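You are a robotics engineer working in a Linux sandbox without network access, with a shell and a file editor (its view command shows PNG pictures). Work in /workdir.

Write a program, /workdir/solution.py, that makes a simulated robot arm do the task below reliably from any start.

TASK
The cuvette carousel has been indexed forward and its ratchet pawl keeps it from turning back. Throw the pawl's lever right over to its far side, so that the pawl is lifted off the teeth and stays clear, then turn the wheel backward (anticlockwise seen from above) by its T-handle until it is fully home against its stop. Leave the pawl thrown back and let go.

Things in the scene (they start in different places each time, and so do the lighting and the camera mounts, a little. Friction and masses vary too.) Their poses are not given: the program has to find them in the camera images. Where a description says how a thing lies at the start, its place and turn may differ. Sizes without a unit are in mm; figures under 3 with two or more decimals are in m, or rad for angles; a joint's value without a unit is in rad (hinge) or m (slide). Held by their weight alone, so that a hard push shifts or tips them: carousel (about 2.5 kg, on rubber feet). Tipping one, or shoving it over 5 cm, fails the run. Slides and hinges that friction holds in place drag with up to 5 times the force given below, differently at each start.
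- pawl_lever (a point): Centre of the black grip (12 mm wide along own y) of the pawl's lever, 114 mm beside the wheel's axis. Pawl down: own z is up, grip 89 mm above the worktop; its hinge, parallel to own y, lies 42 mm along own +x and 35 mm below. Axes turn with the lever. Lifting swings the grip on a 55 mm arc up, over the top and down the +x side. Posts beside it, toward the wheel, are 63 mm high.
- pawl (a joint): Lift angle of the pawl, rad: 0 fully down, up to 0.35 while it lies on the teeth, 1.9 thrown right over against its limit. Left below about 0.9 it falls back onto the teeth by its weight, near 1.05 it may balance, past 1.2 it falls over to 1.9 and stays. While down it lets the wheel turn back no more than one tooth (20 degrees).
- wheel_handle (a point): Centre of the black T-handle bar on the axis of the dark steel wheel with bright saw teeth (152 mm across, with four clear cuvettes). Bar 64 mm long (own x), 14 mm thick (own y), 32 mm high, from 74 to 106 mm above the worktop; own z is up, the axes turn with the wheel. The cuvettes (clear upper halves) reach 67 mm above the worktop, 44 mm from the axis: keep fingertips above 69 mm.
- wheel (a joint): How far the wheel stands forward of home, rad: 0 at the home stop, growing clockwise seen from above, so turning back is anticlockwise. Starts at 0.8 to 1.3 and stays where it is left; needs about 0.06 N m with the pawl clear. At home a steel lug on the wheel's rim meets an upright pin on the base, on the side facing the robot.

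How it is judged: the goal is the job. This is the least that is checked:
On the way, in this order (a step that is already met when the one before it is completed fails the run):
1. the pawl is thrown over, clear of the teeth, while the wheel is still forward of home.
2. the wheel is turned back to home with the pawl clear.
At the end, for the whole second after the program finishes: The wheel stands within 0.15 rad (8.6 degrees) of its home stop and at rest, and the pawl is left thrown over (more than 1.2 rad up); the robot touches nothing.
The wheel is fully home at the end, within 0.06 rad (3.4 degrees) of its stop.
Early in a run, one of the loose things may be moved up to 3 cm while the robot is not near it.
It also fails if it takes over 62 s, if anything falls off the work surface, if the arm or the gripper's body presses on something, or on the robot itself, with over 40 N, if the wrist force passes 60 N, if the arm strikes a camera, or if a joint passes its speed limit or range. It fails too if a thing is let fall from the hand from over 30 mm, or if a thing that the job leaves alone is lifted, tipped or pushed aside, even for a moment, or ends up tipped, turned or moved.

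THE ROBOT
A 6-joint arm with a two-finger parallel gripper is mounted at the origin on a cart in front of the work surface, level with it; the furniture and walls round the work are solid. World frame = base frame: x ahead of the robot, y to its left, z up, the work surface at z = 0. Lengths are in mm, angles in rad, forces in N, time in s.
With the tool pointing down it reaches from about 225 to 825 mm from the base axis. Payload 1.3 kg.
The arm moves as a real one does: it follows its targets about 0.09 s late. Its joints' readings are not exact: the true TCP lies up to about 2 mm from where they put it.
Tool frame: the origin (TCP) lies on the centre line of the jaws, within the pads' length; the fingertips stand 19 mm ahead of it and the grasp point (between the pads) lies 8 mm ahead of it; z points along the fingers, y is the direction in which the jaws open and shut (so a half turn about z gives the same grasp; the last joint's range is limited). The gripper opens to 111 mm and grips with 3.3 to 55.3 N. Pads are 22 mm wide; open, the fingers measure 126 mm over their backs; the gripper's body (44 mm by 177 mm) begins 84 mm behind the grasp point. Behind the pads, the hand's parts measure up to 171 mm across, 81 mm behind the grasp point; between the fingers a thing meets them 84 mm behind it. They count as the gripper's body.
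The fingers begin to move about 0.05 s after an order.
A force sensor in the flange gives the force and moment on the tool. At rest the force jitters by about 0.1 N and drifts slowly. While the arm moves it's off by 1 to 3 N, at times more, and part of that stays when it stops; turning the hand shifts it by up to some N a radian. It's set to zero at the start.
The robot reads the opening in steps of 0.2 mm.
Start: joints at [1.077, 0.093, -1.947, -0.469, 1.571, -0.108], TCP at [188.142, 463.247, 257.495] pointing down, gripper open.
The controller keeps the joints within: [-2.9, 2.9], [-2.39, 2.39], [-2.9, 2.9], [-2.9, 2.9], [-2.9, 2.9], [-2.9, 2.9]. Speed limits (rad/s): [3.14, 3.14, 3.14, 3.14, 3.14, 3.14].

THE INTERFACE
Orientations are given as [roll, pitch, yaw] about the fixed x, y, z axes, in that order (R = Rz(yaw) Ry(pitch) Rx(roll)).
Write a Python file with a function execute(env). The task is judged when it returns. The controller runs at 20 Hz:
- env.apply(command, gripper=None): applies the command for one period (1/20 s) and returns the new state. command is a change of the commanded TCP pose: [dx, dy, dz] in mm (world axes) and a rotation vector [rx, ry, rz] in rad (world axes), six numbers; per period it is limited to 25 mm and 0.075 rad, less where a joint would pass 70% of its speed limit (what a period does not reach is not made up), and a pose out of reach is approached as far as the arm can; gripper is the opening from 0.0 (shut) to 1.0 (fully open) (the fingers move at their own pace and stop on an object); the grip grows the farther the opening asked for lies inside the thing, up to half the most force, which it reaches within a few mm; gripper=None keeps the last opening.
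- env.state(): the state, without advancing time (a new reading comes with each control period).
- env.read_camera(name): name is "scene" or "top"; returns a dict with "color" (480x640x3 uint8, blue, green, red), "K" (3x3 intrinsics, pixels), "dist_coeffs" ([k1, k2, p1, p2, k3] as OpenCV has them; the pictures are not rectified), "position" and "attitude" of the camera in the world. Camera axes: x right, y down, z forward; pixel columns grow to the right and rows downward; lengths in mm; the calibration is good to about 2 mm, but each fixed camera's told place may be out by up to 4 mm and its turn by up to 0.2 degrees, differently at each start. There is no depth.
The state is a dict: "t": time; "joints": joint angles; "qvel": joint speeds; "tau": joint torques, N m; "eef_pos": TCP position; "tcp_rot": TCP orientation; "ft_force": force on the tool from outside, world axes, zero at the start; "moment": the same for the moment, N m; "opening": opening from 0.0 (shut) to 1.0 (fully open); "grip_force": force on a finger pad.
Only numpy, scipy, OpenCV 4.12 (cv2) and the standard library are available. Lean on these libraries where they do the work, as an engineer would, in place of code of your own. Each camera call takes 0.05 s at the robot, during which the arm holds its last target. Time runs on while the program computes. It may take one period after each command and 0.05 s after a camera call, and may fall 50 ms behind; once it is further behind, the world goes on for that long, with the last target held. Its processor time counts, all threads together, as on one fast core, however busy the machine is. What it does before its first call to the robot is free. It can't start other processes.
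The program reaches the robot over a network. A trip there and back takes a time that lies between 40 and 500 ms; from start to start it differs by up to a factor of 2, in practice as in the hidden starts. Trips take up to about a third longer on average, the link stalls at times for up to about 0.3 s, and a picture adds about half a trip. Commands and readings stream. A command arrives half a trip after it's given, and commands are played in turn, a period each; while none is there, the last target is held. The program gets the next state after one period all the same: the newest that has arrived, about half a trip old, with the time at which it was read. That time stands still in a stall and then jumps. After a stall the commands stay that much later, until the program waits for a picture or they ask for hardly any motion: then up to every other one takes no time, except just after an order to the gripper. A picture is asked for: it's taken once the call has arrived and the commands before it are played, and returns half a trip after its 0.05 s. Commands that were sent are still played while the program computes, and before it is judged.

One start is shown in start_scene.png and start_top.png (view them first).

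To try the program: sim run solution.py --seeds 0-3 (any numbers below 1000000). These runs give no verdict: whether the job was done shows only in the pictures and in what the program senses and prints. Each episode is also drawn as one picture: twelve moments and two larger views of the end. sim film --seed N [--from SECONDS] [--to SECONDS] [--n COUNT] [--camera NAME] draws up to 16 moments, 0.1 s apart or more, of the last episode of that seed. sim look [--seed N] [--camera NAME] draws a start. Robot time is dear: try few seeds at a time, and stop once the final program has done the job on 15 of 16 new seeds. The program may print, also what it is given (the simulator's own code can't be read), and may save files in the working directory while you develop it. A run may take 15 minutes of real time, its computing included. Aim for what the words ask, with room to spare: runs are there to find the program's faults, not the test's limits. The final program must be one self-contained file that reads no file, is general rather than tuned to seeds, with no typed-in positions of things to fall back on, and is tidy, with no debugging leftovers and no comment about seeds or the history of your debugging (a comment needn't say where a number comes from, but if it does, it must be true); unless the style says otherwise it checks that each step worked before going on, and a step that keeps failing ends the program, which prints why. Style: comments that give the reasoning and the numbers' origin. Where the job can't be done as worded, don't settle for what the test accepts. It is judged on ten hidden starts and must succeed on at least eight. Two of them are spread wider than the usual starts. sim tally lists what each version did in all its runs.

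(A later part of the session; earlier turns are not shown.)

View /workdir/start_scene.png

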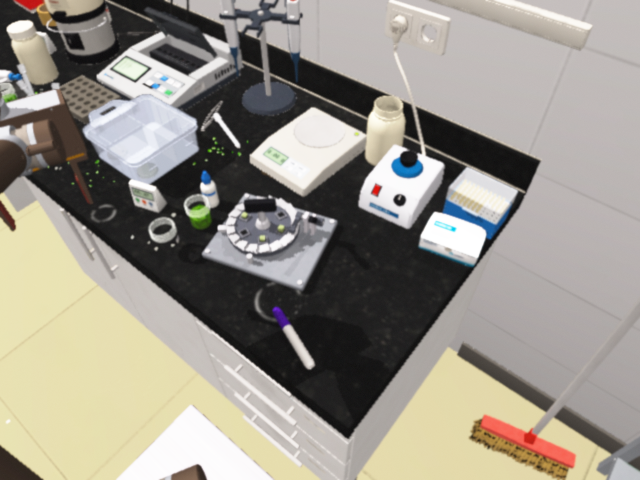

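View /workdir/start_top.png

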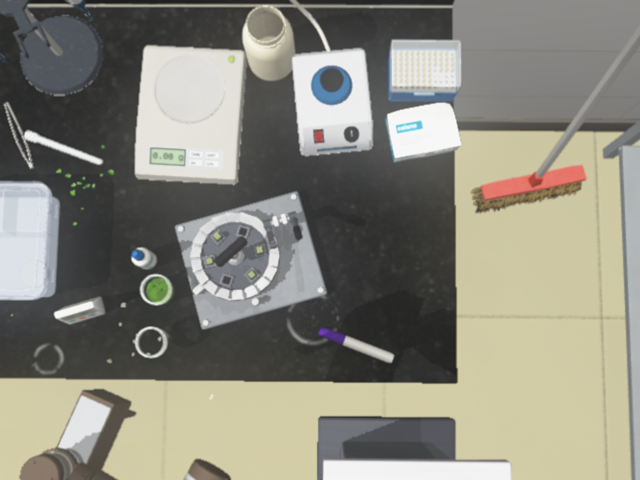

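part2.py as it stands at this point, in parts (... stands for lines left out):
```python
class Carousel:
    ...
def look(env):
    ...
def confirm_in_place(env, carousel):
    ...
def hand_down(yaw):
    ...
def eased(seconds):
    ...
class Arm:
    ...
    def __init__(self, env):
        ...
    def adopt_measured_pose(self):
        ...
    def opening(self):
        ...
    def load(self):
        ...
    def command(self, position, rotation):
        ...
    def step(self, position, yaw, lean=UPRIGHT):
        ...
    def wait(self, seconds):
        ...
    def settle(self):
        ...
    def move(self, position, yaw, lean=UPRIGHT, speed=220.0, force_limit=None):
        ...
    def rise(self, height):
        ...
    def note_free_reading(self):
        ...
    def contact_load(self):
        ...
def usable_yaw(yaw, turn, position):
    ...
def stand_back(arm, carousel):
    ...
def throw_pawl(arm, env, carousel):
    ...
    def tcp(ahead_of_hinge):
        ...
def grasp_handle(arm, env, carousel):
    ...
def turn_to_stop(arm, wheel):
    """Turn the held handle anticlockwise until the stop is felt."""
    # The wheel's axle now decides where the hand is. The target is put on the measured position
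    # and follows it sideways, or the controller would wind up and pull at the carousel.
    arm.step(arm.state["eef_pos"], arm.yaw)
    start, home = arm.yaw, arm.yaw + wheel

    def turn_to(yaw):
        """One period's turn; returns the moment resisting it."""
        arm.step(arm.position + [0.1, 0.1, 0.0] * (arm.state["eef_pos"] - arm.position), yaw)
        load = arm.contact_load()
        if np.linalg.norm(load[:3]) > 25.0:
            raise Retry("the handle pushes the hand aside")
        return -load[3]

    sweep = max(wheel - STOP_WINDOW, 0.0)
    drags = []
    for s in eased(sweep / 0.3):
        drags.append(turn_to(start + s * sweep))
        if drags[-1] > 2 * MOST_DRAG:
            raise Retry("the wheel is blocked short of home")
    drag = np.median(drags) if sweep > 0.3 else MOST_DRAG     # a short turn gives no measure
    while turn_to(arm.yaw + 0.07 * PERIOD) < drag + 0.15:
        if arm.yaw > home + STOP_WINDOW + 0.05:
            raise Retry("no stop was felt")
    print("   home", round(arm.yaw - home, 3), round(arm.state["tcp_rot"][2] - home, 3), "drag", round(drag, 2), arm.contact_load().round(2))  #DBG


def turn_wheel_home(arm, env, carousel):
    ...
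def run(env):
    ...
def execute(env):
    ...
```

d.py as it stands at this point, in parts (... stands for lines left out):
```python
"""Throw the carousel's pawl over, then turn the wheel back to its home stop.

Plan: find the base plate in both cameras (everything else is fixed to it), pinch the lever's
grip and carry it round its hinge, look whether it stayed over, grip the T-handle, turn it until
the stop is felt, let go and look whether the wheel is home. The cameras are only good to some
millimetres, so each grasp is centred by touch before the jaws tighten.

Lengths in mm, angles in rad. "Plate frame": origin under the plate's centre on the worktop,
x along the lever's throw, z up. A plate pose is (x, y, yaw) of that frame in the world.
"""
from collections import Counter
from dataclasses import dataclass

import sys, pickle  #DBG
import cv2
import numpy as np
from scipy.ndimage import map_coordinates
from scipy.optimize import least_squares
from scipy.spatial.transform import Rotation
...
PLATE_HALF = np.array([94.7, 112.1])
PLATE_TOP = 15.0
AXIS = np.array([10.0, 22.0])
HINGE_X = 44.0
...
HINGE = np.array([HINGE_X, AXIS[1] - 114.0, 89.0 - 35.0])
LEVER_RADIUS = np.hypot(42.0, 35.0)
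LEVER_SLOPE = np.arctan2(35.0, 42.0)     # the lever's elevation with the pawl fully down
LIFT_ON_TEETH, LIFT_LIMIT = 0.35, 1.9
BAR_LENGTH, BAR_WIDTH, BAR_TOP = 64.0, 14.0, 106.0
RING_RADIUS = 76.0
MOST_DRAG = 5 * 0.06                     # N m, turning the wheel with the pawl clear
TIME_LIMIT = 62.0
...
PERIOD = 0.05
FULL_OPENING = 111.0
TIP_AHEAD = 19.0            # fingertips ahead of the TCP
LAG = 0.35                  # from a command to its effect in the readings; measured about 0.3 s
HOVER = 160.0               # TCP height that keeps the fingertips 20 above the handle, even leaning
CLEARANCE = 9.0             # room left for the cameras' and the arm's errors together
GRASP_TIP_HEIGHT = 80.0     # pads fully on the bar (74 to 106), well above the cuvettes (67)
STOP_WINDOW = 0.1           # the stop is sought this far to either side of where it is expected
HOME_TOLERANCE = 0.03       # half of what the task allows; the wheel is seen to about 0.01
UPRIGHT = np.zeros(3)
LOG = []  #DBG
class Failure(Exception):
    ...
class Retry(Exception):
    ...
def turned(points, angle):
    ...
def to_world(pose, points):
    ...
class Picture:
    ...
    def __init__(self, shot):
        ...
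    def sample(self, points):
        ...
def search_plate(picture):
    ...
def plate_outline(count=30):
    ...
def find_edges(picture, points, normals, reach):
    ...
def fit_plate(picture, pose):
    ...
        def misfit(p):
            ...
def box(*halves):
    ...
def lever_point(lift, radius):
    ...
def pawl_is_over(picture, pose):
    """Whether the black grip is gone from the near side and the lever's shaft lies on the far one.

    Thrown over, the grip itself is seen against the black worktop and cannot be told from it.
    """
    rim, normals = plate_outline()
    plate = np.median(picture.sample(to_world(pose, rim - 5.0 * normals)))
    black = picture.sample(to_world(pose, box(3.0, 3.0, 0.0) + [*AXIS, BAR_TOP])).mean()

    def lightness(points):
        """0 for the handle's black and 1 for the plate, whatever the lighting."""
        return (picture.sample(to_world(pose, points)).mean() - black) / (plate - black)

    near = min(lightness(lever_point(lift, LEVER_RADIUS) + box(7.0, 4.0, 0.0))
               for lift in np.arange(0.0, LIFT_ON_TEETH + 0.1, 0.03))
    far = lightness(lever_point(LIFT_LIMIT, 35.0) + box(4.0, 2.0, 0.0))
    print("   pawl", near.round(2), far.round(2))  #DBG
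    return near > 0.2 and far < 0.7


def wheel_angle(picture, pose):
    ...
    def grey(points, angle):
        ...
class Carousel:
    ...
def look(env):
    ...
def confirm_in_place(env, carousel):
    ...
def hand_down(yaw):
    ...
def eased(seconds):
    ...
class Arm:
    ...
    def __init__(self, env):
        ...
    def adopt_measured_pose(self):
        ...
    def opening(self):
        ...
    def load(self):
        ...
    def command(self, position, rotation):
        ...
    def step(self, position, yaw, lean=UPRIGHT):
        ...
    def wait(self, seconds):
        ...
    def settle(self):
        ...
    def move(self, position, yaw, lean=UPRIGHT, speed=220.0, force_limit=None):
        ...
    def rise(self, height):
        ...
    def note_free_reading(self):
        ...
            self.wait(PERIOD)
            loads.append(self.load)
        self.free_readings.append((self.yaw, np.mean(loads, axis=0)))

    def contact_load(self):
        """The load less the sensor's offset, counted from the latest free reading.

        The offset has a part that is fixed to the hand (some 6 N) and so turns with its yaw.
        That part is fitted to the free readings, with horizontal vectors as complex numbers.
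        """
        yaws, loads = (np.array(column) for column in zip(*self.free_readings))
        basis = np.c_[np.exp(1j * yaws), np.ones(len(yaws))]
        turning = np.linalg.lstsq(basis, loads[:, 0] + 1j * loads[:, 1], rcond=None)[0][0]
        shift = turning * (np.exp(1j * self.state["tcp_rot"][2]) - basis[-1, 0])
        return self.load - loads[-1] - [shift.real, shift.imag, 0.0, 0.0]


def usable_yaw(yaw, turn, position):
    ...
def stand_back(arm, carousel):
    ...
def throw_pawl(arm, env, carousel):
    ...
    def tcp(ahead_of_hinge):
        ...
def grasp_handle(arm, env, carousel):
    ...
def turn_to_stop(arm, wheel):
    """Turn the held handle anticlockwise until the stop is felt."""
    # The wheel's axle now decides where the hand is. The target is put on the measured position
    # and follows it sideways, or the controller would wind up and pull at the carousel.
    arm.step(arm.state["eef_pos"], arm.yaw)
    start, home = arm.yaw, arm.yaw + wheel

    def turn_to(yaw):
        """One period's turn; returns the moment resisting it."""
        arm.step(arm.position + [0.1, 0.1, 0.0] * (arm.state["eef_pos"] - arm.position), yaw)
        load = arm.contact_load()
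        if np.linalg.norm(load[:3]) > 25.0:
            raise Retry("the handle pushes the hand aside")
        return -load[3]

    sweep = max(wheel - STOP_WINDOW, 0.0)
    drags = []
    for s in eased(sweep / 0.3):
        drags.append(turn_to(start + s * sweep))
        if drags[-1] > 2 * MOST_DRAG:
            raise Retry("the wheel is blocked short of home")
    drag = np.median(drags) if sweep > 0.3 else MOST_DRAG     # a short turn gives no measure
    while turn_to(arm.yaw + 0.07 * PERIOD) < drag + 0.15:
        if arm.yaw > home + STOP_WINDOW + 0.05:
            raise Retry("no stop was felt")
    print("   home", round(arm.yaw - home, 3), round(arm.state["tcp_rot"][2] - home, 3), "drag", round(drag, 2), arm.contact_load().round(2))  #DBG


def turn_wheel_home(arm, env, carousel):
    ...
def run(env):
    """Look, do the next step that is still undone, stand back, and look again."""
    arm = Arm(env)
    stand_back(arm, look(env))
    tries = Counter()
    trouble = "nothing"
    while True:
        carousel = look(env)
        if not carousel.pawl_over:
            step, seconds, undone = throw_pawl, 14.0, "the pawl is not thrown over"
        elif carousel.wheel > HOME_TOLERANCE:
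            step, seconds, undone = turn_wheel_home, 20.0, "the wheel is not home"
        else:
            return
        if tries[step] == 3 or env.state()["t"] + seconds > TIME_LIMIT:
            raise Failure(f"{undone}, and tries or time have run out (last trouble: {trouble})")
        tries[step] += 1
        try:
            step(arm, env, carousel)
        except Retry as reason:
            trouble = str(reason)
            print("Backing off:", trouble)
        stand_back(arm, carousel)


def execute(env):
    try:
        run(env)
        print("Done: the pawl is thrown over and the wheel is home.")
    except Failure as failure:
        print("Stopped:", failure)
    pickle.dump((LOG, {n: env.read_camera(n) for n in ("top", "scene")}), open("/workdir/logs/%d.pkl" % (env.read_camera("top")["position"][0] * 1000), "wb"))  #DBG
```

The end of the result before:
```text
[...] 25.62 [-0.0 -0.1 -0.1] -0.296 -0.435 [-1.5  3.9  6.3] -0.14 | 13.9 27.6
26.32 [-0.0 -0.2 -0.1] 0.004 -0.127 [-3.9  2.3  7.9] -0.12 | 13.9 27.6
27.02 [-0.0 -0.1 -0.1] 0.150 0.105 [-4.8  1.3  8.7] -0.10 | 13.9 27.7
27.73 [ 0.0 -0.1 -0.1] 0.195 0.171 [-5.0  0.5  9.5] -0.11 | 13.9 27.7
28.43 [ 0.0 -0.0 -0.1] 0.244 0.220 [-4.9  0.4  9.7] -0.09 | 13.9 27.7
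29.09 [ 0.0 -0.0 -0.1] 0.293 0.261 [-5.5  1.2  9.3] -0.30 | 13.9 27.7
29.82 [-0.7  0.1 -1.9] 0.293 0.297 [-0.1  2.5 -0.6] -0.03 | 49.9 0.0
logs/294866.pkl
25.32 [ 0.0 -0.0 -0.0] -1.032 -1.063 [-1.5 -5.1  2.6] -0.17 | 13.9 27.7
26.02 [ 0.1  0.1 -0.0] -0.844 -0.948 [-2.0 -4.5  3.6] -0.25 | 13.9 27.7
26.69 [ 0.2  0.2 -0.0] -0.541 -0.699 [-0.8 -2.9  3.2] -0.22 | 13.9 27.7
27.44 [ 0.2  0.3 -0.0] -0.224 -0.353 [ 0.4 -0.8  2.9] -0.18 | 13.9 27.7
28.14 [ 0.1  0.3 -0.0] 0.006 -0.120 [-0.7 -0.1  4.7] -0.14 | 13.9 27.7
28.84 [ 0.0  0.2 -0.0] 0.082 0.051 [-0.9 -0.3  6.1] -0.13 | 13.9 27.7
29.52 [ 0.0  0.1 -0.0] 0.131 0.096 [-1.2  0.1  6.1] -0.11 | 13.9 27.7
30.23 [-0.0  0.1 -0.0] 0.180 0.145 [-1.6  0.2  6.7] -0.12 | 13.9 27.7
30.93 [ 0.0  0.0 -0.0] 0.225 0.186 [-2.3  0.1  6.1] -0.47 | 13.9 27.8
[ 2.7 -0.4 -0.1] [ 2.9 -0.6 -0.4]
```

```bash
cd /workdir; sed -i 's/    drag = np.median(drags) if sweep > 0.3 else MOST_DRAG     # a short turn gives no measure/    # The moment'"'"'s offset drifts with the yaw, so the drag is taken from the latest readings.\n    drag = np.median(drags[-15:]) if sweep > 0.3 else MOST_DRAG     # a short turn gives no measure/' part2.py; cat part1.py part2.py > d.py
cp d.py reach.py; cat >> reach.py <<'E'

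def execute(env):
    arm=Arm(env);c=look(env);stand_back(arm,c)
    arm.jaws=60
    for x,y,psi in((400,-40,-.5),(365,0,-.5)):
        p=np.array([x,y,HOVER]);yaw=usable_yaw(psi+np.pi/2,0,p);lean=turned([0,-np.radians(25),0],psi)
        arm.move(p,yaw,lean);p[2]=115;arm.move(p,yaw,lean,speed=60,force_limit=8);arm.settle()
        print(arm.state['t'],(arm.state['eef_pos']-p).round(1),arm.state['joints'].round(2),arm.state['tau'].round(1),arm.load.round(1))
        arm.rise(HOVER)
    print(np.abs([l[0]['joints'] for l in LOG]).max(0))
E
sim run reach.py --seeds 0; sim film --seed 0 --from 5 --to 11 --n 4
```

```text
seed 0: ran (10.12 s, 0.23 s of it while the program computed)
  peaks (forces smoothed over 0.04 s; joint_speed as a share of its limit): {'wrist_N': 3.99, 'joint_speed': 0.57}
  printed:
       look 0.8 [497.16, 234.38, 0.07] [-4.32 -0.12  0.  ] 1.201
       pawl -0.07 0.93
    6.225 [ 1.3 -0.1  1.1] [-0.16  0.46 -2.7  -2.01  1.43 -1.27] [-1.7 -3.8  0.2 -3.3  0.1  0.2] [ 0.8 -0.5 -1.2  0. ]
    8.125 [0.5 0.7 0.9] [-0.04  0.46 -2.8  -2.09  1.38 -1.15] [ 0.2 -3.1 -0.4 -3.3 -0.2  0.1] [ 0.8 -0.1 -0.7  0. ]
    [1.07717397 0.45927205 2.80456788 2.0893134  1.57538812 1.27109032]
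seed 0 drawn, picture: /workdir/pics/film_23_0.png
1 run
picture: /workdir/pics/part_1_0.png
```

View /workdir/pics/part_1_0.png

```bash
cd /workdir; python3 - <<'E'
s=open('d.py').read()
s=''.join(l for l in s.splitlines(True) if '#DBG' not in l)
s=s.replace('''        else:
            return
        if tries''','''        else:
            return carousel
        if tries''').replace('''        run(env)
        print("Done: the pawl is thrown over and the wheel is home.")
    except Failure as failure:
        print("Stopped:", failure)
''','''        carousel = run(env)
    except Failure as failure:
        print("Stopped:", failure)
    else:
        print(f"Done: the pawl is thrown over and the wheel is seen {carousel.wheel:.3f} rad from home.")
''')
a=s.index('Plan:');b=s.index('Lengths in mm')
s=s[:a]+'''Plan: find the base plate in both cameras (everything else is fixed to it), sweep the lever over
with one finger, look whether it stayed over, grip the T-handle, turn it until the stop is felt,
let go and look whether the wheel is home. The cameras are only good to some millimetres, so the
sweep needs no precision and the grasp is centred by touch before the jaws tighten.

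'''+s[b:]
s=s.replace('''    trouble = "nothing"
''','''    trouble = "none felt"
''').replace('''        if not carousel.pawl_over:
''','''        # The seconds are what a step takes, with standing back and the next look, rounded up.
        if not carousel.pawl_over:
''').replace('''    return near > 0.2 and''','''    # Measured: near is below 0 with the pawl down and above 0.8 with it over; far is above 0.9
    # and at most 0.4. The first limit is low because a shadow may lie on the near side.
    return near > 0.2 and''').replace('''        if drags[-1] > 2 * MOST_DRAG''','''        if drags[-1] > 2 * MOST_DRAG''').replace('''    while turn_to(arm.yaw + 0.07''','''    # Creeping at 0.07 rad/s, the hand goes only 0.02 rad further while the news is under way.
    while turn_to(arm.yaw + 0.07''').replace('''    sweep = max(wheel - STOP_WINDOW, 0.0)
''','''    sweep = max(wheel - STOP_WINDOW, 0.0)     # done at a mean 0.3 rad/s
''').replace('(some 6 N)','(up to some 6 N)')
open('solution.py','w').write(s)
E
sed -n '1,60p;175,460p' solution.py; awk 'length>100' solution.py
```

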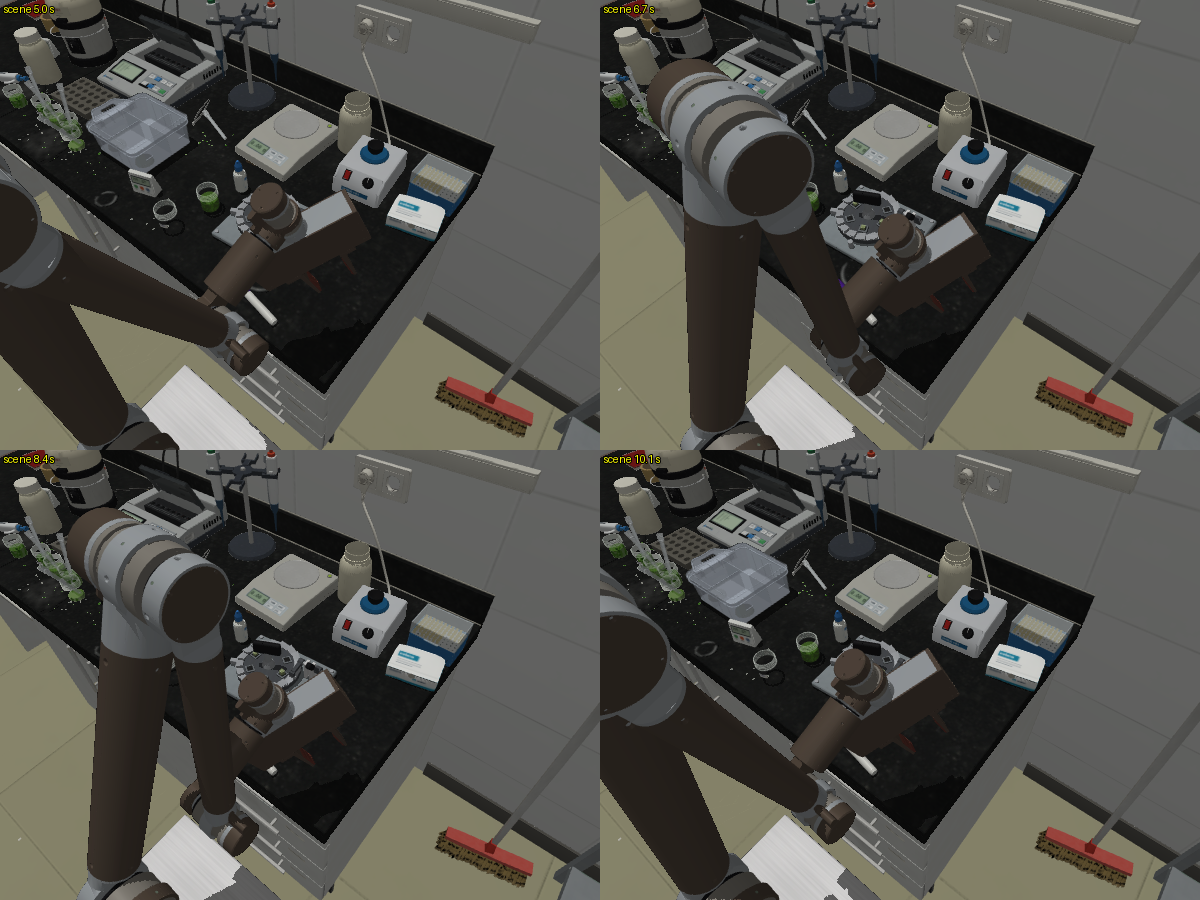

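```text
"""Throw the carousel's pawl over, then turn the wheel back to its home stop.

Plan: find the base plate in both cameras (everything else is fixed to it), sweep the lever over
with one finger, look whether it stayed over, grip the T-handle, turn it until the stop is felt,
let go and look whether the wheel is home. The cameras are only good to some millimetres, so the
sweep needs no precision and the grasp is centred by touch before the jaws tighten.

Lengths in mm, angles in rad. "Plate frame": origin under the plate's centre on the worktop,
x along the lever's throw, z up. A plate pose is (x, y, yaw) of that frame in the world.
"""
from collections import Counter
from dataclasses import dataclass

import cv2
import numpy as np
from scipy.ndimage import map_coordinates
from scipy.optimize import least_squares
from scipy.spatial.transform import Rotation

# Carousel, measured in rectified camera pictures (plate frame).
PLATE_HALF = np.array([94.7, 112.1])
PLATE_TOP = 15.0
AXIS = np.array([10.0, 22.0])
HINGE_X = 44.0
# Carousel, from the task's description.
HINGE = np.array([HINGE_X, AXIS[1] - 114.0, 89.0 - 35.0])
LEVER_RADIUS = np.hypot(42.0, 35.0)
LEVER_SLOPE = np.arctan2(35.0, 42.0)     # the lever's elevation with the pawl fully down
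LIFT_ON_TEETH, LIFT_LIMIT = 0.35, 1.9
BAR_LENGTH, BAR_WIDTH, BAR_TOP = 64.0, 14.0, 106.0
RING_RADIUS = 76.0
MOST_DRAG = 5 * 0.06                     # N m, turning the wheel with the pawl clear
TIME_LIMIT = 62.0

# Robot, from its description.
PERIOD = 0.05
FULL_OPENING = 111.0
TIP_AHEAD = 19.0            # fingertips ahead of the TCP

LAG = 0.35                  # from a command to its effect in the readings; measured about 0.3 s
HOVER = 160.0               # TCP height that keeps the fingertips 20 above the handle, even leaning
CLEARANCE = 9.0             # room left for the cameras' and the arm's errors together
GRASP_TIP_HEIGHT = 80.0     # pads fully on the bar (74 to 106), well above the cuvettes (67)
STOP_WINDOW = 0.1           # the stop is sought this far to either side of where it is expected
HOME_TOLERANCE = 0.03       # half of what the task allows; the wheel is seen to about 0.01
UPRIGHT = np.zeros(3)


class Failure(Exception):
    """A step that cannot be done; the text says why."""


class Retry(Exception):
    """A step went wrong in a way that a new attempt may cure."""


# ---------------------------------------------------------------- vision

def turned(points, angle):
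    """Points or vectors (..., 3) turned about the vertical."""
    # Measured: near is below 0 with the pawl down and above 0.8 with it over; far is above 0.9
    # and at most 0.4. The first limit is low because a shadow may lie on the near side.
    return near > 0.2 and far < 0.7


def wheel_angle(picture, pose):
    """How far the wheel is forward of home: at home the bar lies along the plate's x."""
    centre = np.array([*AXIS, BAR_TOP - 4.0])

    def grey(points, angle):
        return picture.sample(to_world(pose, centre + turned(points, -angle)))

    face = box(BAR_LENGTH / 2 - 3.0, BAR_WIDTH / 2 - 2.0, 0.0)
    angles = np.arange(-0.5, np.pi - 0.5, 0.03)
    angle = angles[np.argmin([grey(face, a).mean() for a in angles])]
    # Refine on the slope of the bar's long sides, which parallax shifts but does not turn.
    along = np.linspace(-25.0, 25.0, 26)
    side = np.repeat([1.0, -1.0], len(along))
    along = np.tile(along, 2)
    points = np.c_[along, side * BAR_WIDTH / 2, 0 * side]
    inward = np.c_[0 * side, -side, 0 * side]
    for _ in range(2):
        offset, _ = find_edges(picture, to_world(pose, centre + turned(points, -angle)),
                               turned(inward, pose[2] - angle), 6.0)
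        angle -= least_squares(lambda p: p[0] * along + p[1] + p[2] * side + offset * side,
                               np.zeros(3), loss="cauchy", f_scale=0.5, x_scale=[0.03, 1, 1]).x[0]
    return float(angle)


@dataclass
class Carousel:
    pose: np.ndarray        # plate pose, both cameras together
    seen: dict              # plate pose as each camera alone has it
    pawl_over: bool
    wheel: float


def look(env):
    """Measure the carousel; the hand must be out of the cameras' way."""
    for _ in range(3):
        top, side = (Picture(env.read_camera(name)) for name in ("top", "scene"))
        top_pose = fit_plate(top, search_plate(top))
        side_pose = None if top_pose is None else fit_plate(side, top_pose)
        if side_pose is not None:
            # The cameras' mounting errors are independent and alike, so the mean is the better
            # place. Angles are taken within the top picture, where those errors cancel.
            pose = np.r_[(top_pose[:2] + side_pose[:2]) / 2, top_pose[2]]
            return Carousel(pose, {"top": top_pose, "scene": side_pose},
                            pawl_is_over(top, top_pose), wheel_angle(top, top_pose))
    raise Failure("the carousel cannot be found in both cameras")


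def confirm_in_place(env, carousel):
    """Last look before touching, with whichever camera sees enough past the hovering arm."""
    for name, before in carousel.seen.items():
        now = fit_plate(Picture(env.read_camera(name)), before)
        if now is not None and np.all(np.abs(now - before) < [3.0, 3.0, 0.03]):
            return
    raise Retry("the carousel is no longer where it was seen")


# ---------------------------------------------------------------- arm

def hand_down(yaw):
    return Rotation.from_euler("xyz", [np.pi, 0.0, yaw])


def eased(seconds):
    """Progress 0..1 at each period of a move that starts and ends at rest."""
    steps = max(int(np.ceil(seconds / PERIOD)), 4)
    return (1 - np.cos(np.pi * np.arange(1, steps + 1) / steps)) / 2


class Arm:
    """Keeps the commanded pose, since the controller only takes changes of it.

    The hand's orientation is a yaw about the vertical followed by a lean (a rotation vector).
    """

    def __init__(self, env):
        self.env = env
        self.state = env.state()
        self.jaws = FULL_OPENING
        self.adopt_measured_pose()
        self.free_readings = [(self.yaw, np.zeros(4))]     # the sensor is zeroed at the start

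    def adopt_measured_pose(self):
        self.position = np.array(self.state["eef_pos"], float)
        self.yaw = self.state["tcp_rot"][2]
        self.rotation = Rotation.from_euler("xyz", self.state["tcp_rot"])

    @property
    def opening(self):
        return self.state["opening"] * FULL_OPENING

    @property
    def load(self):
        """Force on the tool, and the moment about the vertical."""
        return np.r_[self.state["ft_force"], self.state["moment"][2]]

    def command(self, position, rotation):
        change = np.r_[position - self.position, (rotation * self.rotation.inv()).as_rotvec()]
        self.position, self.rotation = np.array(position), rotation
        self.state = self.env.apply(change, self.jaws / FULL_OPENING)

    def step(self, position, yaw, lean=UPRIGHT):
        self.yaw = yaw
        self.command(position, Rotation.from_rotvec(lean) * hand_down(yaw))

    def wait(self, seconds):
        """Hold still for a span of the robot's own clock, so that a stall does not count."""
        while seconds > 1e-3:
            before = self.state["t"]
            self.command(self.position, self.rotation)
            seconds -= min(self.state["t"] - before, 1.5 * PERIOD)

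    def settle(self):
        """Wait until the commands under way have been played and the arm is at rest."""
        self.wait(LAG)
        for _ in range(20):
            if np.abs(self.state["qvel"]).max() < 0.02:
                break
            self.wait(PERIOD)

    def move(self, position, yaw, lean=UPRIGHT, speed=220.0, force_limit=None):
        """Straight move at a mean speed in mm/s, given up if the force changes by force_limit.

        Peak rates are 1.57 times the means (350 mm/s, 1.3 rad/s), which is inside the
        controller's limits, so no part of a command is lost.
        """
        start, start_yaw, start_force = self.position, self.yaw, self.load[:3]
        start_lean = (self.rotation * hand_down(start_yaw).inv()).as_rotvec()
        way, turn, tilt = np.asarray(position) - start, yaw - start_yaw, lean - start_lean
        for s in eased(max(np.linalg.norm(way) / speed, np.linalg.norm([turn, *tilt]) / 0.8)):
            self.step(start + s * way, start_yaw + s * turn, start_lean + s * tilt)
            if force_limit and np.linalg.norm(self.load[:3] - start_force) > force_limit:
                raise Retry("the fingers met a resistance")

    def rise(self, height):
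        """Straight up to a TCP height, keeping the orientation."""
        start = self.position
        way = np.array([0.0, 0.0, max(height - start[2], 0.0)])
        for s in eased(way[2] / 90.0):
            self.command(start + s * way, self.rotation)

    def note_free_reading(self):
        """Record what the sensor reads at rest with the upright hand touching nothing."""
        loads = []
        for _ in range(5):
            self.wait(PERIOD)
            loads.append(self.load)
        self.free_readings.append((self.yaw, np.mean(loads, axis=0)))

    def contact_load(self):
        """The load less the sensor's offset, counted from the latest free reading.

        The offset has a part that is fixed to the hand (up to some 6 N) and so turns with its yaw.
        That part is fitted to the free readings, with horizontal vectors as complex numbers.
        """
        yaws, loads = (np.array(column) for column in zip(*self.free_readings))
        basis = np.c_[np.exp(1j * yaws), np.ones(len(yaws))]
        turning = np.linalg.lstsq(basis, loads[:, 0] + 1j * loads[:, 1], rcond=None)[0][0]
        shift = turning * (np.exp(1j * self.state["tcp_rot"][2]) - basis[-1, 0])
        return self.load - loads[-1] - [shift.real, shift.imag, 0.0, 0.0]


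def usable_yaw(yaw, turn, position):
    """Of the equal yaws a half turn apart, the one that keeps the last joint near its middle.

    With the hand down, that joint's angle is about the bearing from the base less the hand's yaw.
    """
    joint = np.arctan2(position[1], position[0]) - (yaw + turn / 2)
    return yaw + np.pi * np.round(joint / np.pi)


def stand_back(arm, carousel):
    """Wait on the robot's side of the plate and to its left, where neither camera is blocked."""
    arm.rise(HOVER)
    arm.move([240.0, max(carousel.pose[1] + 100.0, 150.0), 190.0], carousel.pose[2])
    arm.settle()
    arm.note_free_reading()
    # At the start the arm rests some millimetres off its target; after a long move it does not.
    arm.adopt_measured_pose()


# ---------------------------------------------------------------- the job

def throw_pawl(arm, env, carousel):
    """Sweep the lever over with the inside of the rear finger.

    A pinched grip would not swivel (the jaws reach 27 N within a millimetre), and a vertical pad
    could wedge the lever, whose hinge lies only 35 degrees below a level push. Leaning the hand
    25 degrees makes the pad a ramp, which cannot wedge below a friction of tan 60 = 1.7.
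    """
    angle, gap = np.radians(25.0), 60.0      # the gap keeps the front finger clear of the lever
    along_fingers = np.array([np.sin(angle), 0.0, -np.cos(angle)])
    pad_normal = np.array([np.cos(angle), 0.0, np.sin(angle)])

    def tcp(ahead_of_hinge):
        # The fingertip runs 31 above the hinge: 4 below the grip's centre, 22 above the posts.
        tip = HINGE + [ahead_of_hinge, 0.0, 31.0]
        return to_world(carousel.pose, tip - TIP_AHEAD * along_fingers + gap / 2 * pad_normal)

    # The grip's end lies at most 55 behind the hinge. A fingertip 26 ahead of it has taken the
    # lever to 1.65 rad, well past the 1.2 where it falls over, and cannot press it on its limit.
    start, end = tcp(-55.0 - CLEARANCE), tcp(26.0)
    yaw = usable_yaw(carousel.pose[2] + np.pi / 2, 0.0, start)
    lean = turned([0.0, -angle, 0.0], carousel.pose[2])
    arm.jaws = gap
    arm.move([*start[:2], HOVER], yaw, lean)
    arm.settle()
    confirm_in_place(env, carousel)
    arm.move(start, yaw, lean, speed=50.0, force_limit=8.0)
    arm.settle()
    arm.move(end, yaw, lean, speed=30.0, force_limit=8.0)
    arm.settle()


def grasp_handle(arm, env, carousel):
    """Grip the bar from above, centred by touch."""
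    centre = to_world(carousel.pose, [*AXIS, GRASP_TIP_HEIGHT + TIP_AHEAD])
    yaw = usable_yaw(carousel.pose[2] - carousel.wheel, carousel.wheel + STOP_WINDOW, centre)
    arm.jaws = BAR_WIDTH + 2 * CLEARANCE
    arm.move([*centre[:2], HOVER], yaw)
    arm.settle()
    confirm_in_place(env, carousel)
    arm.move(centre, yaw, speed=45.0, force_limit=8.0)
    arm.settle()
    arm.note_free_reading()

    # The jaws close evenly, so the opening at which one finger first touches tells how far off
    # centre the bar is. At 8 mm/s that finger overruns by about 1 mm before the news is acted on.
    across = turned([0.0, 1.0, 0.0], yaw)
    push = 0.0
    while abs(push) < 1.5 and arm.state["grip_force"] < 2.0:
        if arm.opening < BAR_WIDTH - 4.0:
            raise Retry("the jaws closed on nothing")
        arm.jaws = max(arm.jaws - 8.0 * PERIOD, 0.0)
        arm.wait(PERIOD)
        push = arm.contact_load()[:3] @ across
    off_centre = np.sign(push) * max(arm.opening - BAR_WIDTH, 0.0) / 2
    arm.jaws = arm.opening
    arm.move(arm.position + off_centre * across, yaw, speed=10.0)
    arm.jaws = BAR_WIDTH - 6.0
    arm.wait(2 * LAG)
    if abs(arm.opening - BAR_WIDTH) > 3.0 or arm.state["grip_force"] < 10.0:
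        raise Retry(f"the handle is not held (opening {arm.opening:.1f} mm)")


def turn_to_stop(arm, wheel):
    """Turn the held handle anticlockwise until the stop is felt."""
    # The wheel's axle now decides where the hand is. The target is put on the measured position
    # and follows it sideways, or the controller would wind up and pull at the carousel.
    arm.step(arm.state["eef_pos"], arm.yaw)
    start, home = arm.yaw, arm.yaw + wheel

    def turn_to(yaw):
        """One period's turn; returns the moment resisting it."""
        arm.step(arm.position + [0.1, 0.1, 0.0] * (arm.state["eef_pos"] - arm.position), yaw)
        load = arm.contact_load()
        if np.linalg.norm(load[:3]) > 25.0:
            raise Retry("the handle pushes the hand aside")
        return -load[3]

    sweep = max(wheel - STOP_WINDOW, 0.0)     # done at a mean 0.3 rad/s
    drags = []
    for s in eased(sweep / 0.3):
        drags.append(turn_to(start + s * sweep))
        if drags[-1] > 2 * MOST_DRAG:
            raise Retry("the wheel is blocked short of home")
    # The moment's offset drifts with the yaw, so the drag is taken from the latest readings.
    drag = np.median(drags[-15:]) if sweep > 0.3 else MOST_DRAG     # a short turn gives no measure
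    # Creeping at 0.07 rad/s, the hand goes only 0.02 rad further while the news is under way.
    while turn_to(arm.yaw + 0.07 * PERIOD) < drag + 0.15:
        if arm.yaw > home + STOP_WINDOW + 0.05:
            raise Retry("no stop was felt")


def turn_wheel_home(arm, env, carousel):
    try:
        grasp_handle(arm, env, carousel)
        turn_to_stop(arm, carousel.wheel)
    finally:
        arm.jaws = BAR_WIDTH + 4 * CLEARANCE     # wide, since the freed hand may spring aside
        arm.wait(2 * LAG)

        print(f"Done: the pawl is thrown over and the wheel is seen {carousel.wheel:.3f} rad from home.")
```

```bash
cd /workdir; python3 - <<'E'
s=open('solution.py').read()
def rep(a,b):
    global s
    assert a in s,a
    s=s.replace(a,b)
rep('''    across = turned([0.0, 1.0, 0.0], yaw)
    push = 0.0
    while abs(push) < 1.5 and arm.state["grip_force"] < 2.0:
''','''    # A pad reading of 0.7 N goes with about 1.5 N at the wrist, enough to tell which finger it is.
    while arm.state["grip_force"] < 0.7:
''')
rep('''        push = arm.contact_load()[:3] @ across
''','''    across = turned([0.0, 1.0, 0.0], yaw)
    push = arm.contact_load()[:3] @ across
''')
rep('# pads fully on the bar (74 to 106), well','# low on the bar (74 to 106), yet well')
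rep('the pawl is thrown over and the wheel is seen {carousel.wheel:.3f} rad from home.','pawl thrown over, wheel seen {carousel.wheel:.3f} rad from home.')
rep("    arm.jaws = BAR_WIDTH - 6.0\n","    arm.jaws = BAR_WIDTH - 6.0     # full grip, 27 N: on 22 mm pads that carries twice MOST_DRAG\n")
rep("# the stop is sought this far to either side of where it is expected","# the stop is felt for from this far before where it is expected")
rep("home + STOP_WINDOW + 0.05:","home + 1.5 * STOP_WINDOW:")
rep('''def turn_wheel_home(arm, env, carousel):
''','''def turn_wheel_home(arm, env, carousel):
    """Grip, turn and let go; the jaws open whether or not the turn succeeded."""
''')
rep("has a part that is fixed to the hand (up to some 6 N) and so turns","has a part of several newtons that is fixed to the hand and turns")
open('solution.py','w').write(s)
E
tail -42 solution.py; awk 'length>100' solution.py; python3 -m pyflakes solution.py; sim run solution.py --seeds 100-107
```

```text
    """Grip, turn and let go; the jaws open whether or not the turn succeeded."""
    try:
        grasp_handle(arm, env, carousel)
        turn_to_stop(arm, carousel.wheel)
    finally:
        arm.jaws = BAR_WIDTH + 4 * CLEARANCE     # wide, since the freed hand may spring aside
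        arm.wait(2 * LAG)


def run(env):
    """Look, do the next step that is still undone, stand back, and look again."""
    arm = Arm(env)
    stand_back(arm, look(env))
    tries = Counter()
    trouble = "none felt"
    while True:
        carousel = look(env)
        # The seconds are what a step takes, with standing back and the next look, rounded up.
        if not carousel.pawl_over:
            step, seconds, undone = throw_pawl, 14.0, "the pawl is not thrown over"
        elif carousel.wheel > HOME_TOLERANCE:
            step, seconds, undone = turn_wheel_home, 20.0, "the wheel is not home"
        else:
            return carousel
        if tries[step] == 3 or env.state()["t"] + seconds > TIME_LIMIT:
            raise Failure(f"{undone}, and tries or time have run out (last trouble: {trouble})")
        tries[step] += 1
        try:
            step(arm, env, carousel)
        except Retry as reason:
            trouble = str(reason)
            print("Backing off:", trouble)
        stand_back(arm, carousel)


def execute(env):
    try:
        carousel = run(env)
    except Failure as failure:
        print("Stopped:", failure)
    else:
        print(f"Done: pawl thrown over, wheel seen {carousel.wheel:.3f} rad from home.")
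seed 100: ran (35.7 s, 0.96 s of it while the program computed)
  peaks (forces smoothed over 0.04 s; joint_speed as a share of its limit): {'wrist_N': 7.36, 'joint_speed': 0.57}
  printed:
    Done: pawl thrown over, wheel seen -0.006 rad from home.
seed 101: ran (33.79 s, 0.88 s of it while the program computed)
  peaks (forces smoothed over 0.04 s; joint_speed as a share of its limit): {'wrist_N': 7.19, 'joint_speed': 0.42}
  printed:
    Done: pawl thrown over, wheel seen 0.004 rad from home.
seed 102: ran (35.65 s, 0.93 s of it while the program computed)
  peaks (forces smoothed over 0.04 s; joint_speed as a share of its limit): {'wrist_N': 7.98, 'joint_speed': 0.56}
  printed:
    Done: pawl thrown over, wheel seen 0.003 rad from home.
seed 103: ran (36.32 s, 0.94 s of it while the program computed)
  peaks (forces smoothed over 0.04 s; joint_speed as a share of its limit): {'wrist_N': 7.17, 'joint_speed': 0.47}
  printed:
    Done: pawl thrown over, wheel seen -0.004 rad from home.
seed 104: ran (35.64 s, 0.97 s of it while the program computed)
  peaks (forces smoothed over 0.04 s; joint_speed as a share of its limit): {'wrist_N': 9.61, 'joint_speed': 0.51}
  printed:
    Done: pawl thrown over, wheel seen 0.005 rad from home.
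seed 105: ran (34.55 s, 0.92 s of it while the program computed)
  peaks (forces smoothed over 0.04 s; joint_speed as a share of its limit): {'wrist_N': 11.5, 'joint_speed': 0.57}
  printed:
    Done: pawl thrown over, wheel seen 0.006 rad from home.
seed 106: ran (36.89 s, 0.94 s of it while the program computed)
  peaks (forces smoothed over 0.04 s; joint_speed as a share of its limit): {'wrist_N': 6.6, 'joint_speed': 0.56}
  printed:
    Done: pawl thrown over, wheel seen 0.002 rad from home.
seed 107: ran (35.81 s, 0.92 s of it while the program computed)
  peaks (forces smoothed over 0.04 s; joint_speed as a share of its limit): {'wrist_N': 7.74, 'joint_speed': 0.57}
  printed:
    Done: pawl thrown over, wheel seen -0.003 rad from home.
seed 100 drawn, picture: /workdir/pics/film_31_100.png
seed 101 drawn, picture: /workdir/pics/film_31_101.png
seed 102 drawn, picture: /workdir/pics/film_31_102.png
seed 103 drawn, picture: /workdir/pics/film_31_103.png
seed 104 drawn, picture: /workdir/pics/film_31_104.png
seed 105 drawn, picture: /workdir/pics/film_31_105.png
seed 106 drawn, picture: /workdir/pics/film_31_106.png
seed 107 drawn, picture: /workdir/pics/film_31_107.png
8 run
```

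```bash
cd /workdir; sim run solution.py --seeds 108-115 | grep -v drawn; python3 - <<'E'
import cv2,glob,numpy as np
ims=[cv2.imread(glob.glob('pics/film_*_%d.png'%s)[0])[675:,:600][40:380,20:470] for s in range(100,116)]
cv2.imwrite('z.png',np.vstack([np.hstack(ims[i:i+4]) for i in range(0,16,4)]))
E
sim tally
```

View /workdir/z.png

```text
seed 108: ran (34.7 s, 0.95 s of it while the program computed)
  peaks (forces smoothed over 0.04 s; joint_speed as a share of its limit): {'wrist_N': 8.87, 'joint_speed': 0.49}
  printed:
    Done: pawl thrown over, wheel seen -0.001 rad from home.
seed 109: ran (36.51 s, 0.95 s of it while the program computed)
  peaks (forces smoothed over 0.04 s; joint_speed as a share of its limit): {'wrist_N': 7.6, 'joint_speed': 0.56}
  printed:
    Done: pawl thrown over, wheel seen 0.001 rad from home.
seed 110: ran (34.05 s, 0.95 s of it while the program computed)
  peaks (forces smoothed over 0.04 s; joint_speed as a share of its limit): {'wrist_N': 10.78, 'joint_speed': 0.56}
  printed:
    Done: pawl thrown over, wheel seen -0.001 rad from home.
seed 111: ran (35.38 s, 0.95 s of it while the program computed)
  peaks (forces smoothed over 0.04 s; joint_speed as a share of its limit): {'wrist_N': 9.51, 'joint_speed': 0.57}
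  printed:
    Done: pawl thrown over, wheel seen -0.002 rad from home.
seed 112: ran (34.26 s, 0.94 s of it while the program computed)
  peaks (forces smoothed over 0.04 s; joint_speed as a share of its limit): {'wrist_N': 6.4, 'joint_speed': 0.56}
  printed:
    Done: pawl thrown over, wheel seen 0.002 rad from home.
seed 113: ran (34.49 s, 0.97 s of it while the program computed)
  peaks (forces smoothed over 0.04 s; joint_speed as a share of its limit): {'wrist_N': 8.25, 'joint_speed': 0.49}
  printed:
    Done: pawl thrown over, wheel seen -0.003 rad from home.
seed 114: ran (36.93 s, 0.99 s of it while the program computed)
  peaks (forces smoothed over 0.04 s; joint_speed as a share of its limit): {'wrist_N': 13.36, 'joint_speed': 0.57}
  printed:
    Done: pawl thrown over, wheel seen 0.004 rad from home.
seed 115: ran (33.57 s, 1.01 s of it while the program computed)
  peaks (forces smoothed over 0.04 s; joint_speed as a share of its limit): {'wrist_N': 6.75, 'joint_speed': 0.49}
  printed:
    Done: pawl thrown over, wheel seen 0.000 rad from home.
8 run
version 1, grab.py: 12 runs, on seeds 0-11; peak wrist force 2 N, highest fall 0 mm, largest shift of a thing to be left alone 1 mm
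version 2, ex.py: 1 runs, on seeds 0; peak wrist force 2 N, highest fall 0 mm, largest shift of a thing to be left alone 0 mm
version 3, d.py: 1 runs, on seeds 0; peak wrist force 17 N, highest fall 0 mm, largest shift of a thing to be left alone 0 mm
version 4, d.py: 1 runs, on seeds 0; peak wrist force 2 N, highest fall 0 mm, largest shift of a thing to be left alone 0 mm
version 5, d.py: 1 runs, on seeds 0; peak wrist force 13 N, highest fall 0 mm, largest shift of a thing to be left alone 0 mm
version 6, d.py: 2 runs, on seeds 1-2; peak wrist force 17 N, highest fall 0 mm, largest shift of a thing to be left alone 0 mm
version 7, d.py: 4 runs, on seeds 2-5; peak wrist force 15 N, highest fall 0 mm, largest shift of a thing to be left alone 0 mm
version 8, reach.py: 1 runs, on seeds 0; peak wrist force 4 N, highest fall 0 mm, largest shift of a thing to be left alone 0 mm
version 9, solution.py as it stands: 16 runs, on seeds 100-115; peak wrist force 13 N, highest fall 0 mm, largest shift of a thing to be left alone 0 mm
```

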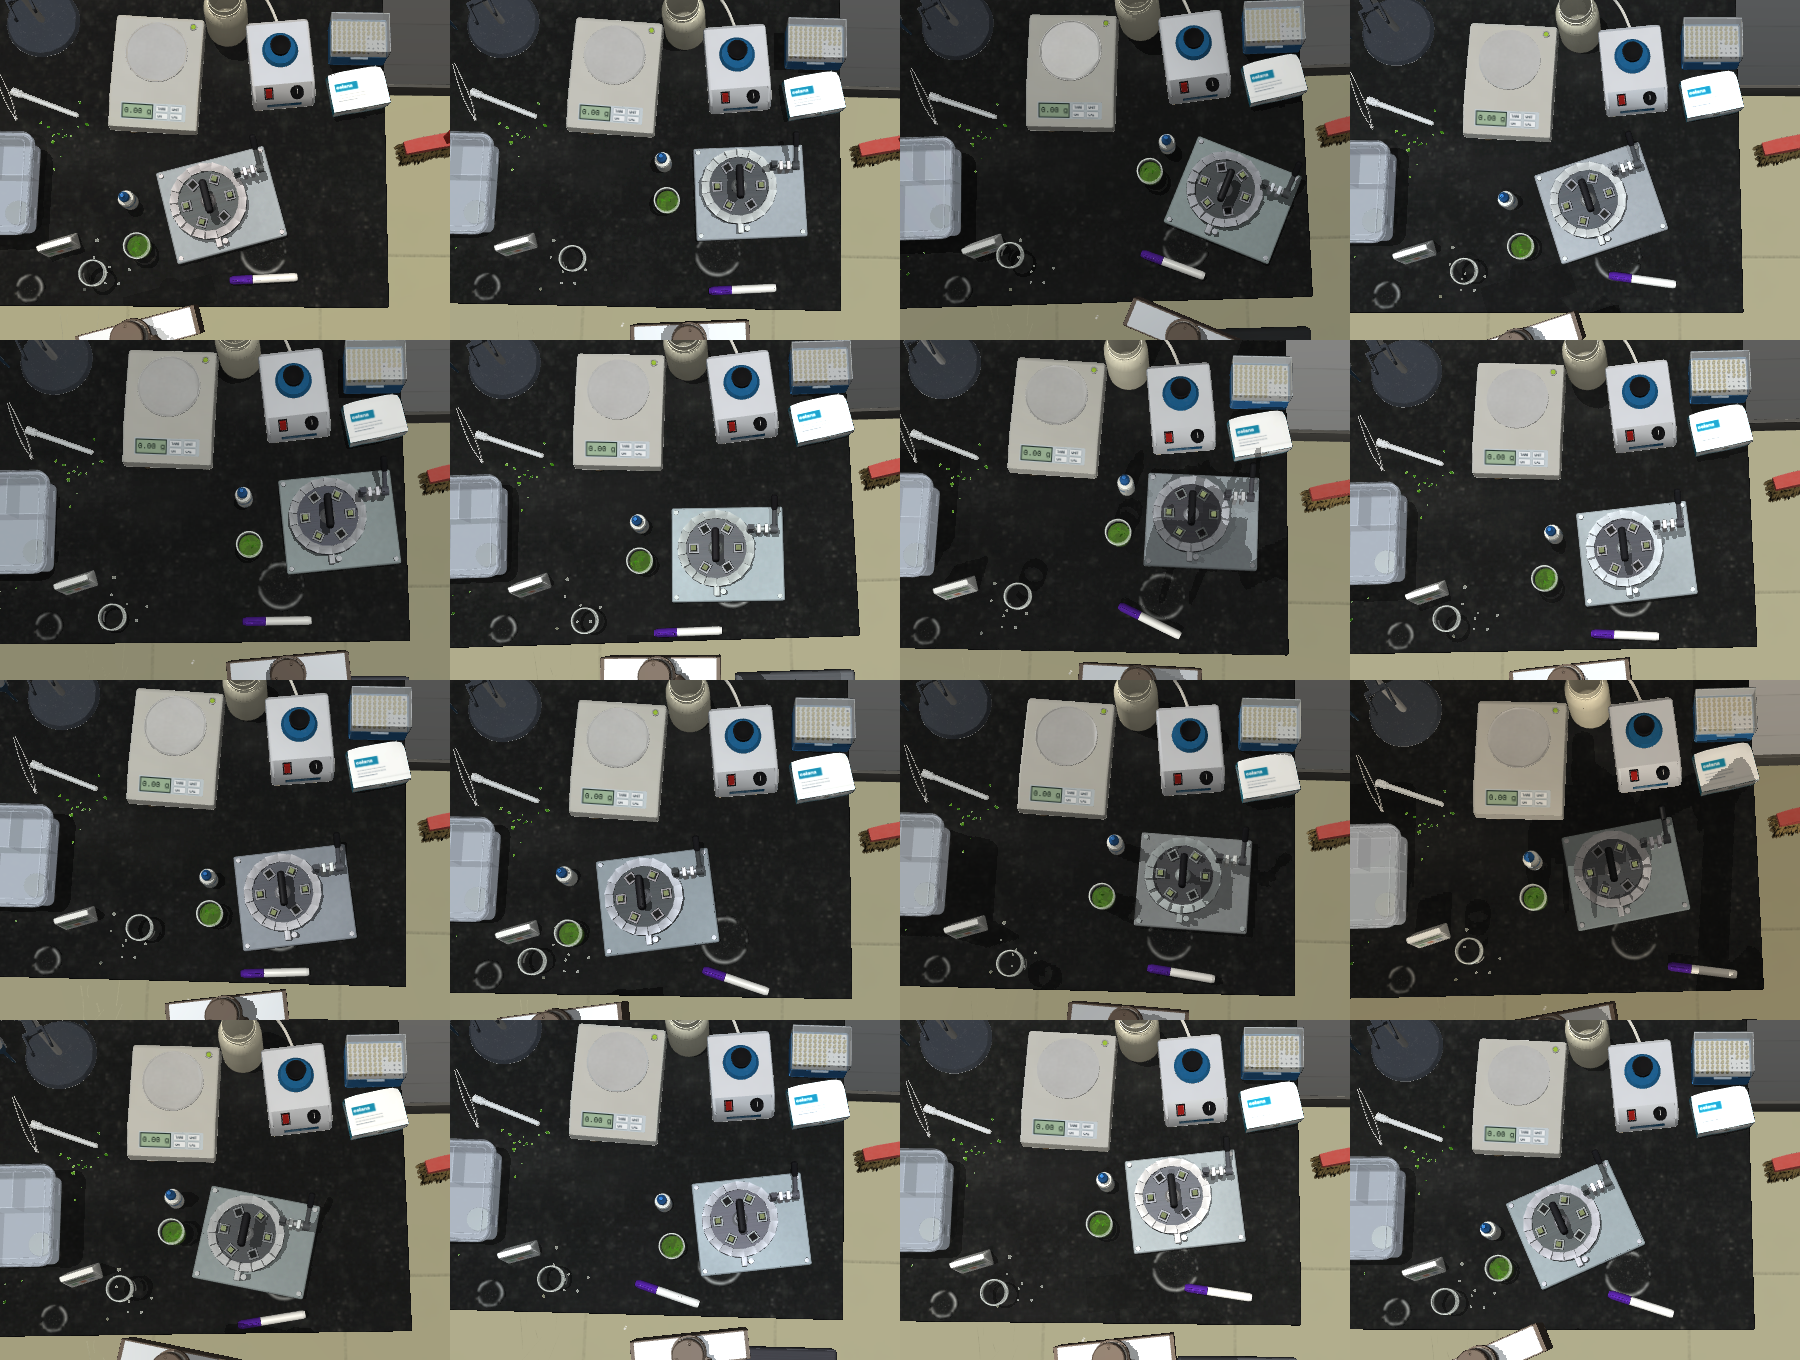

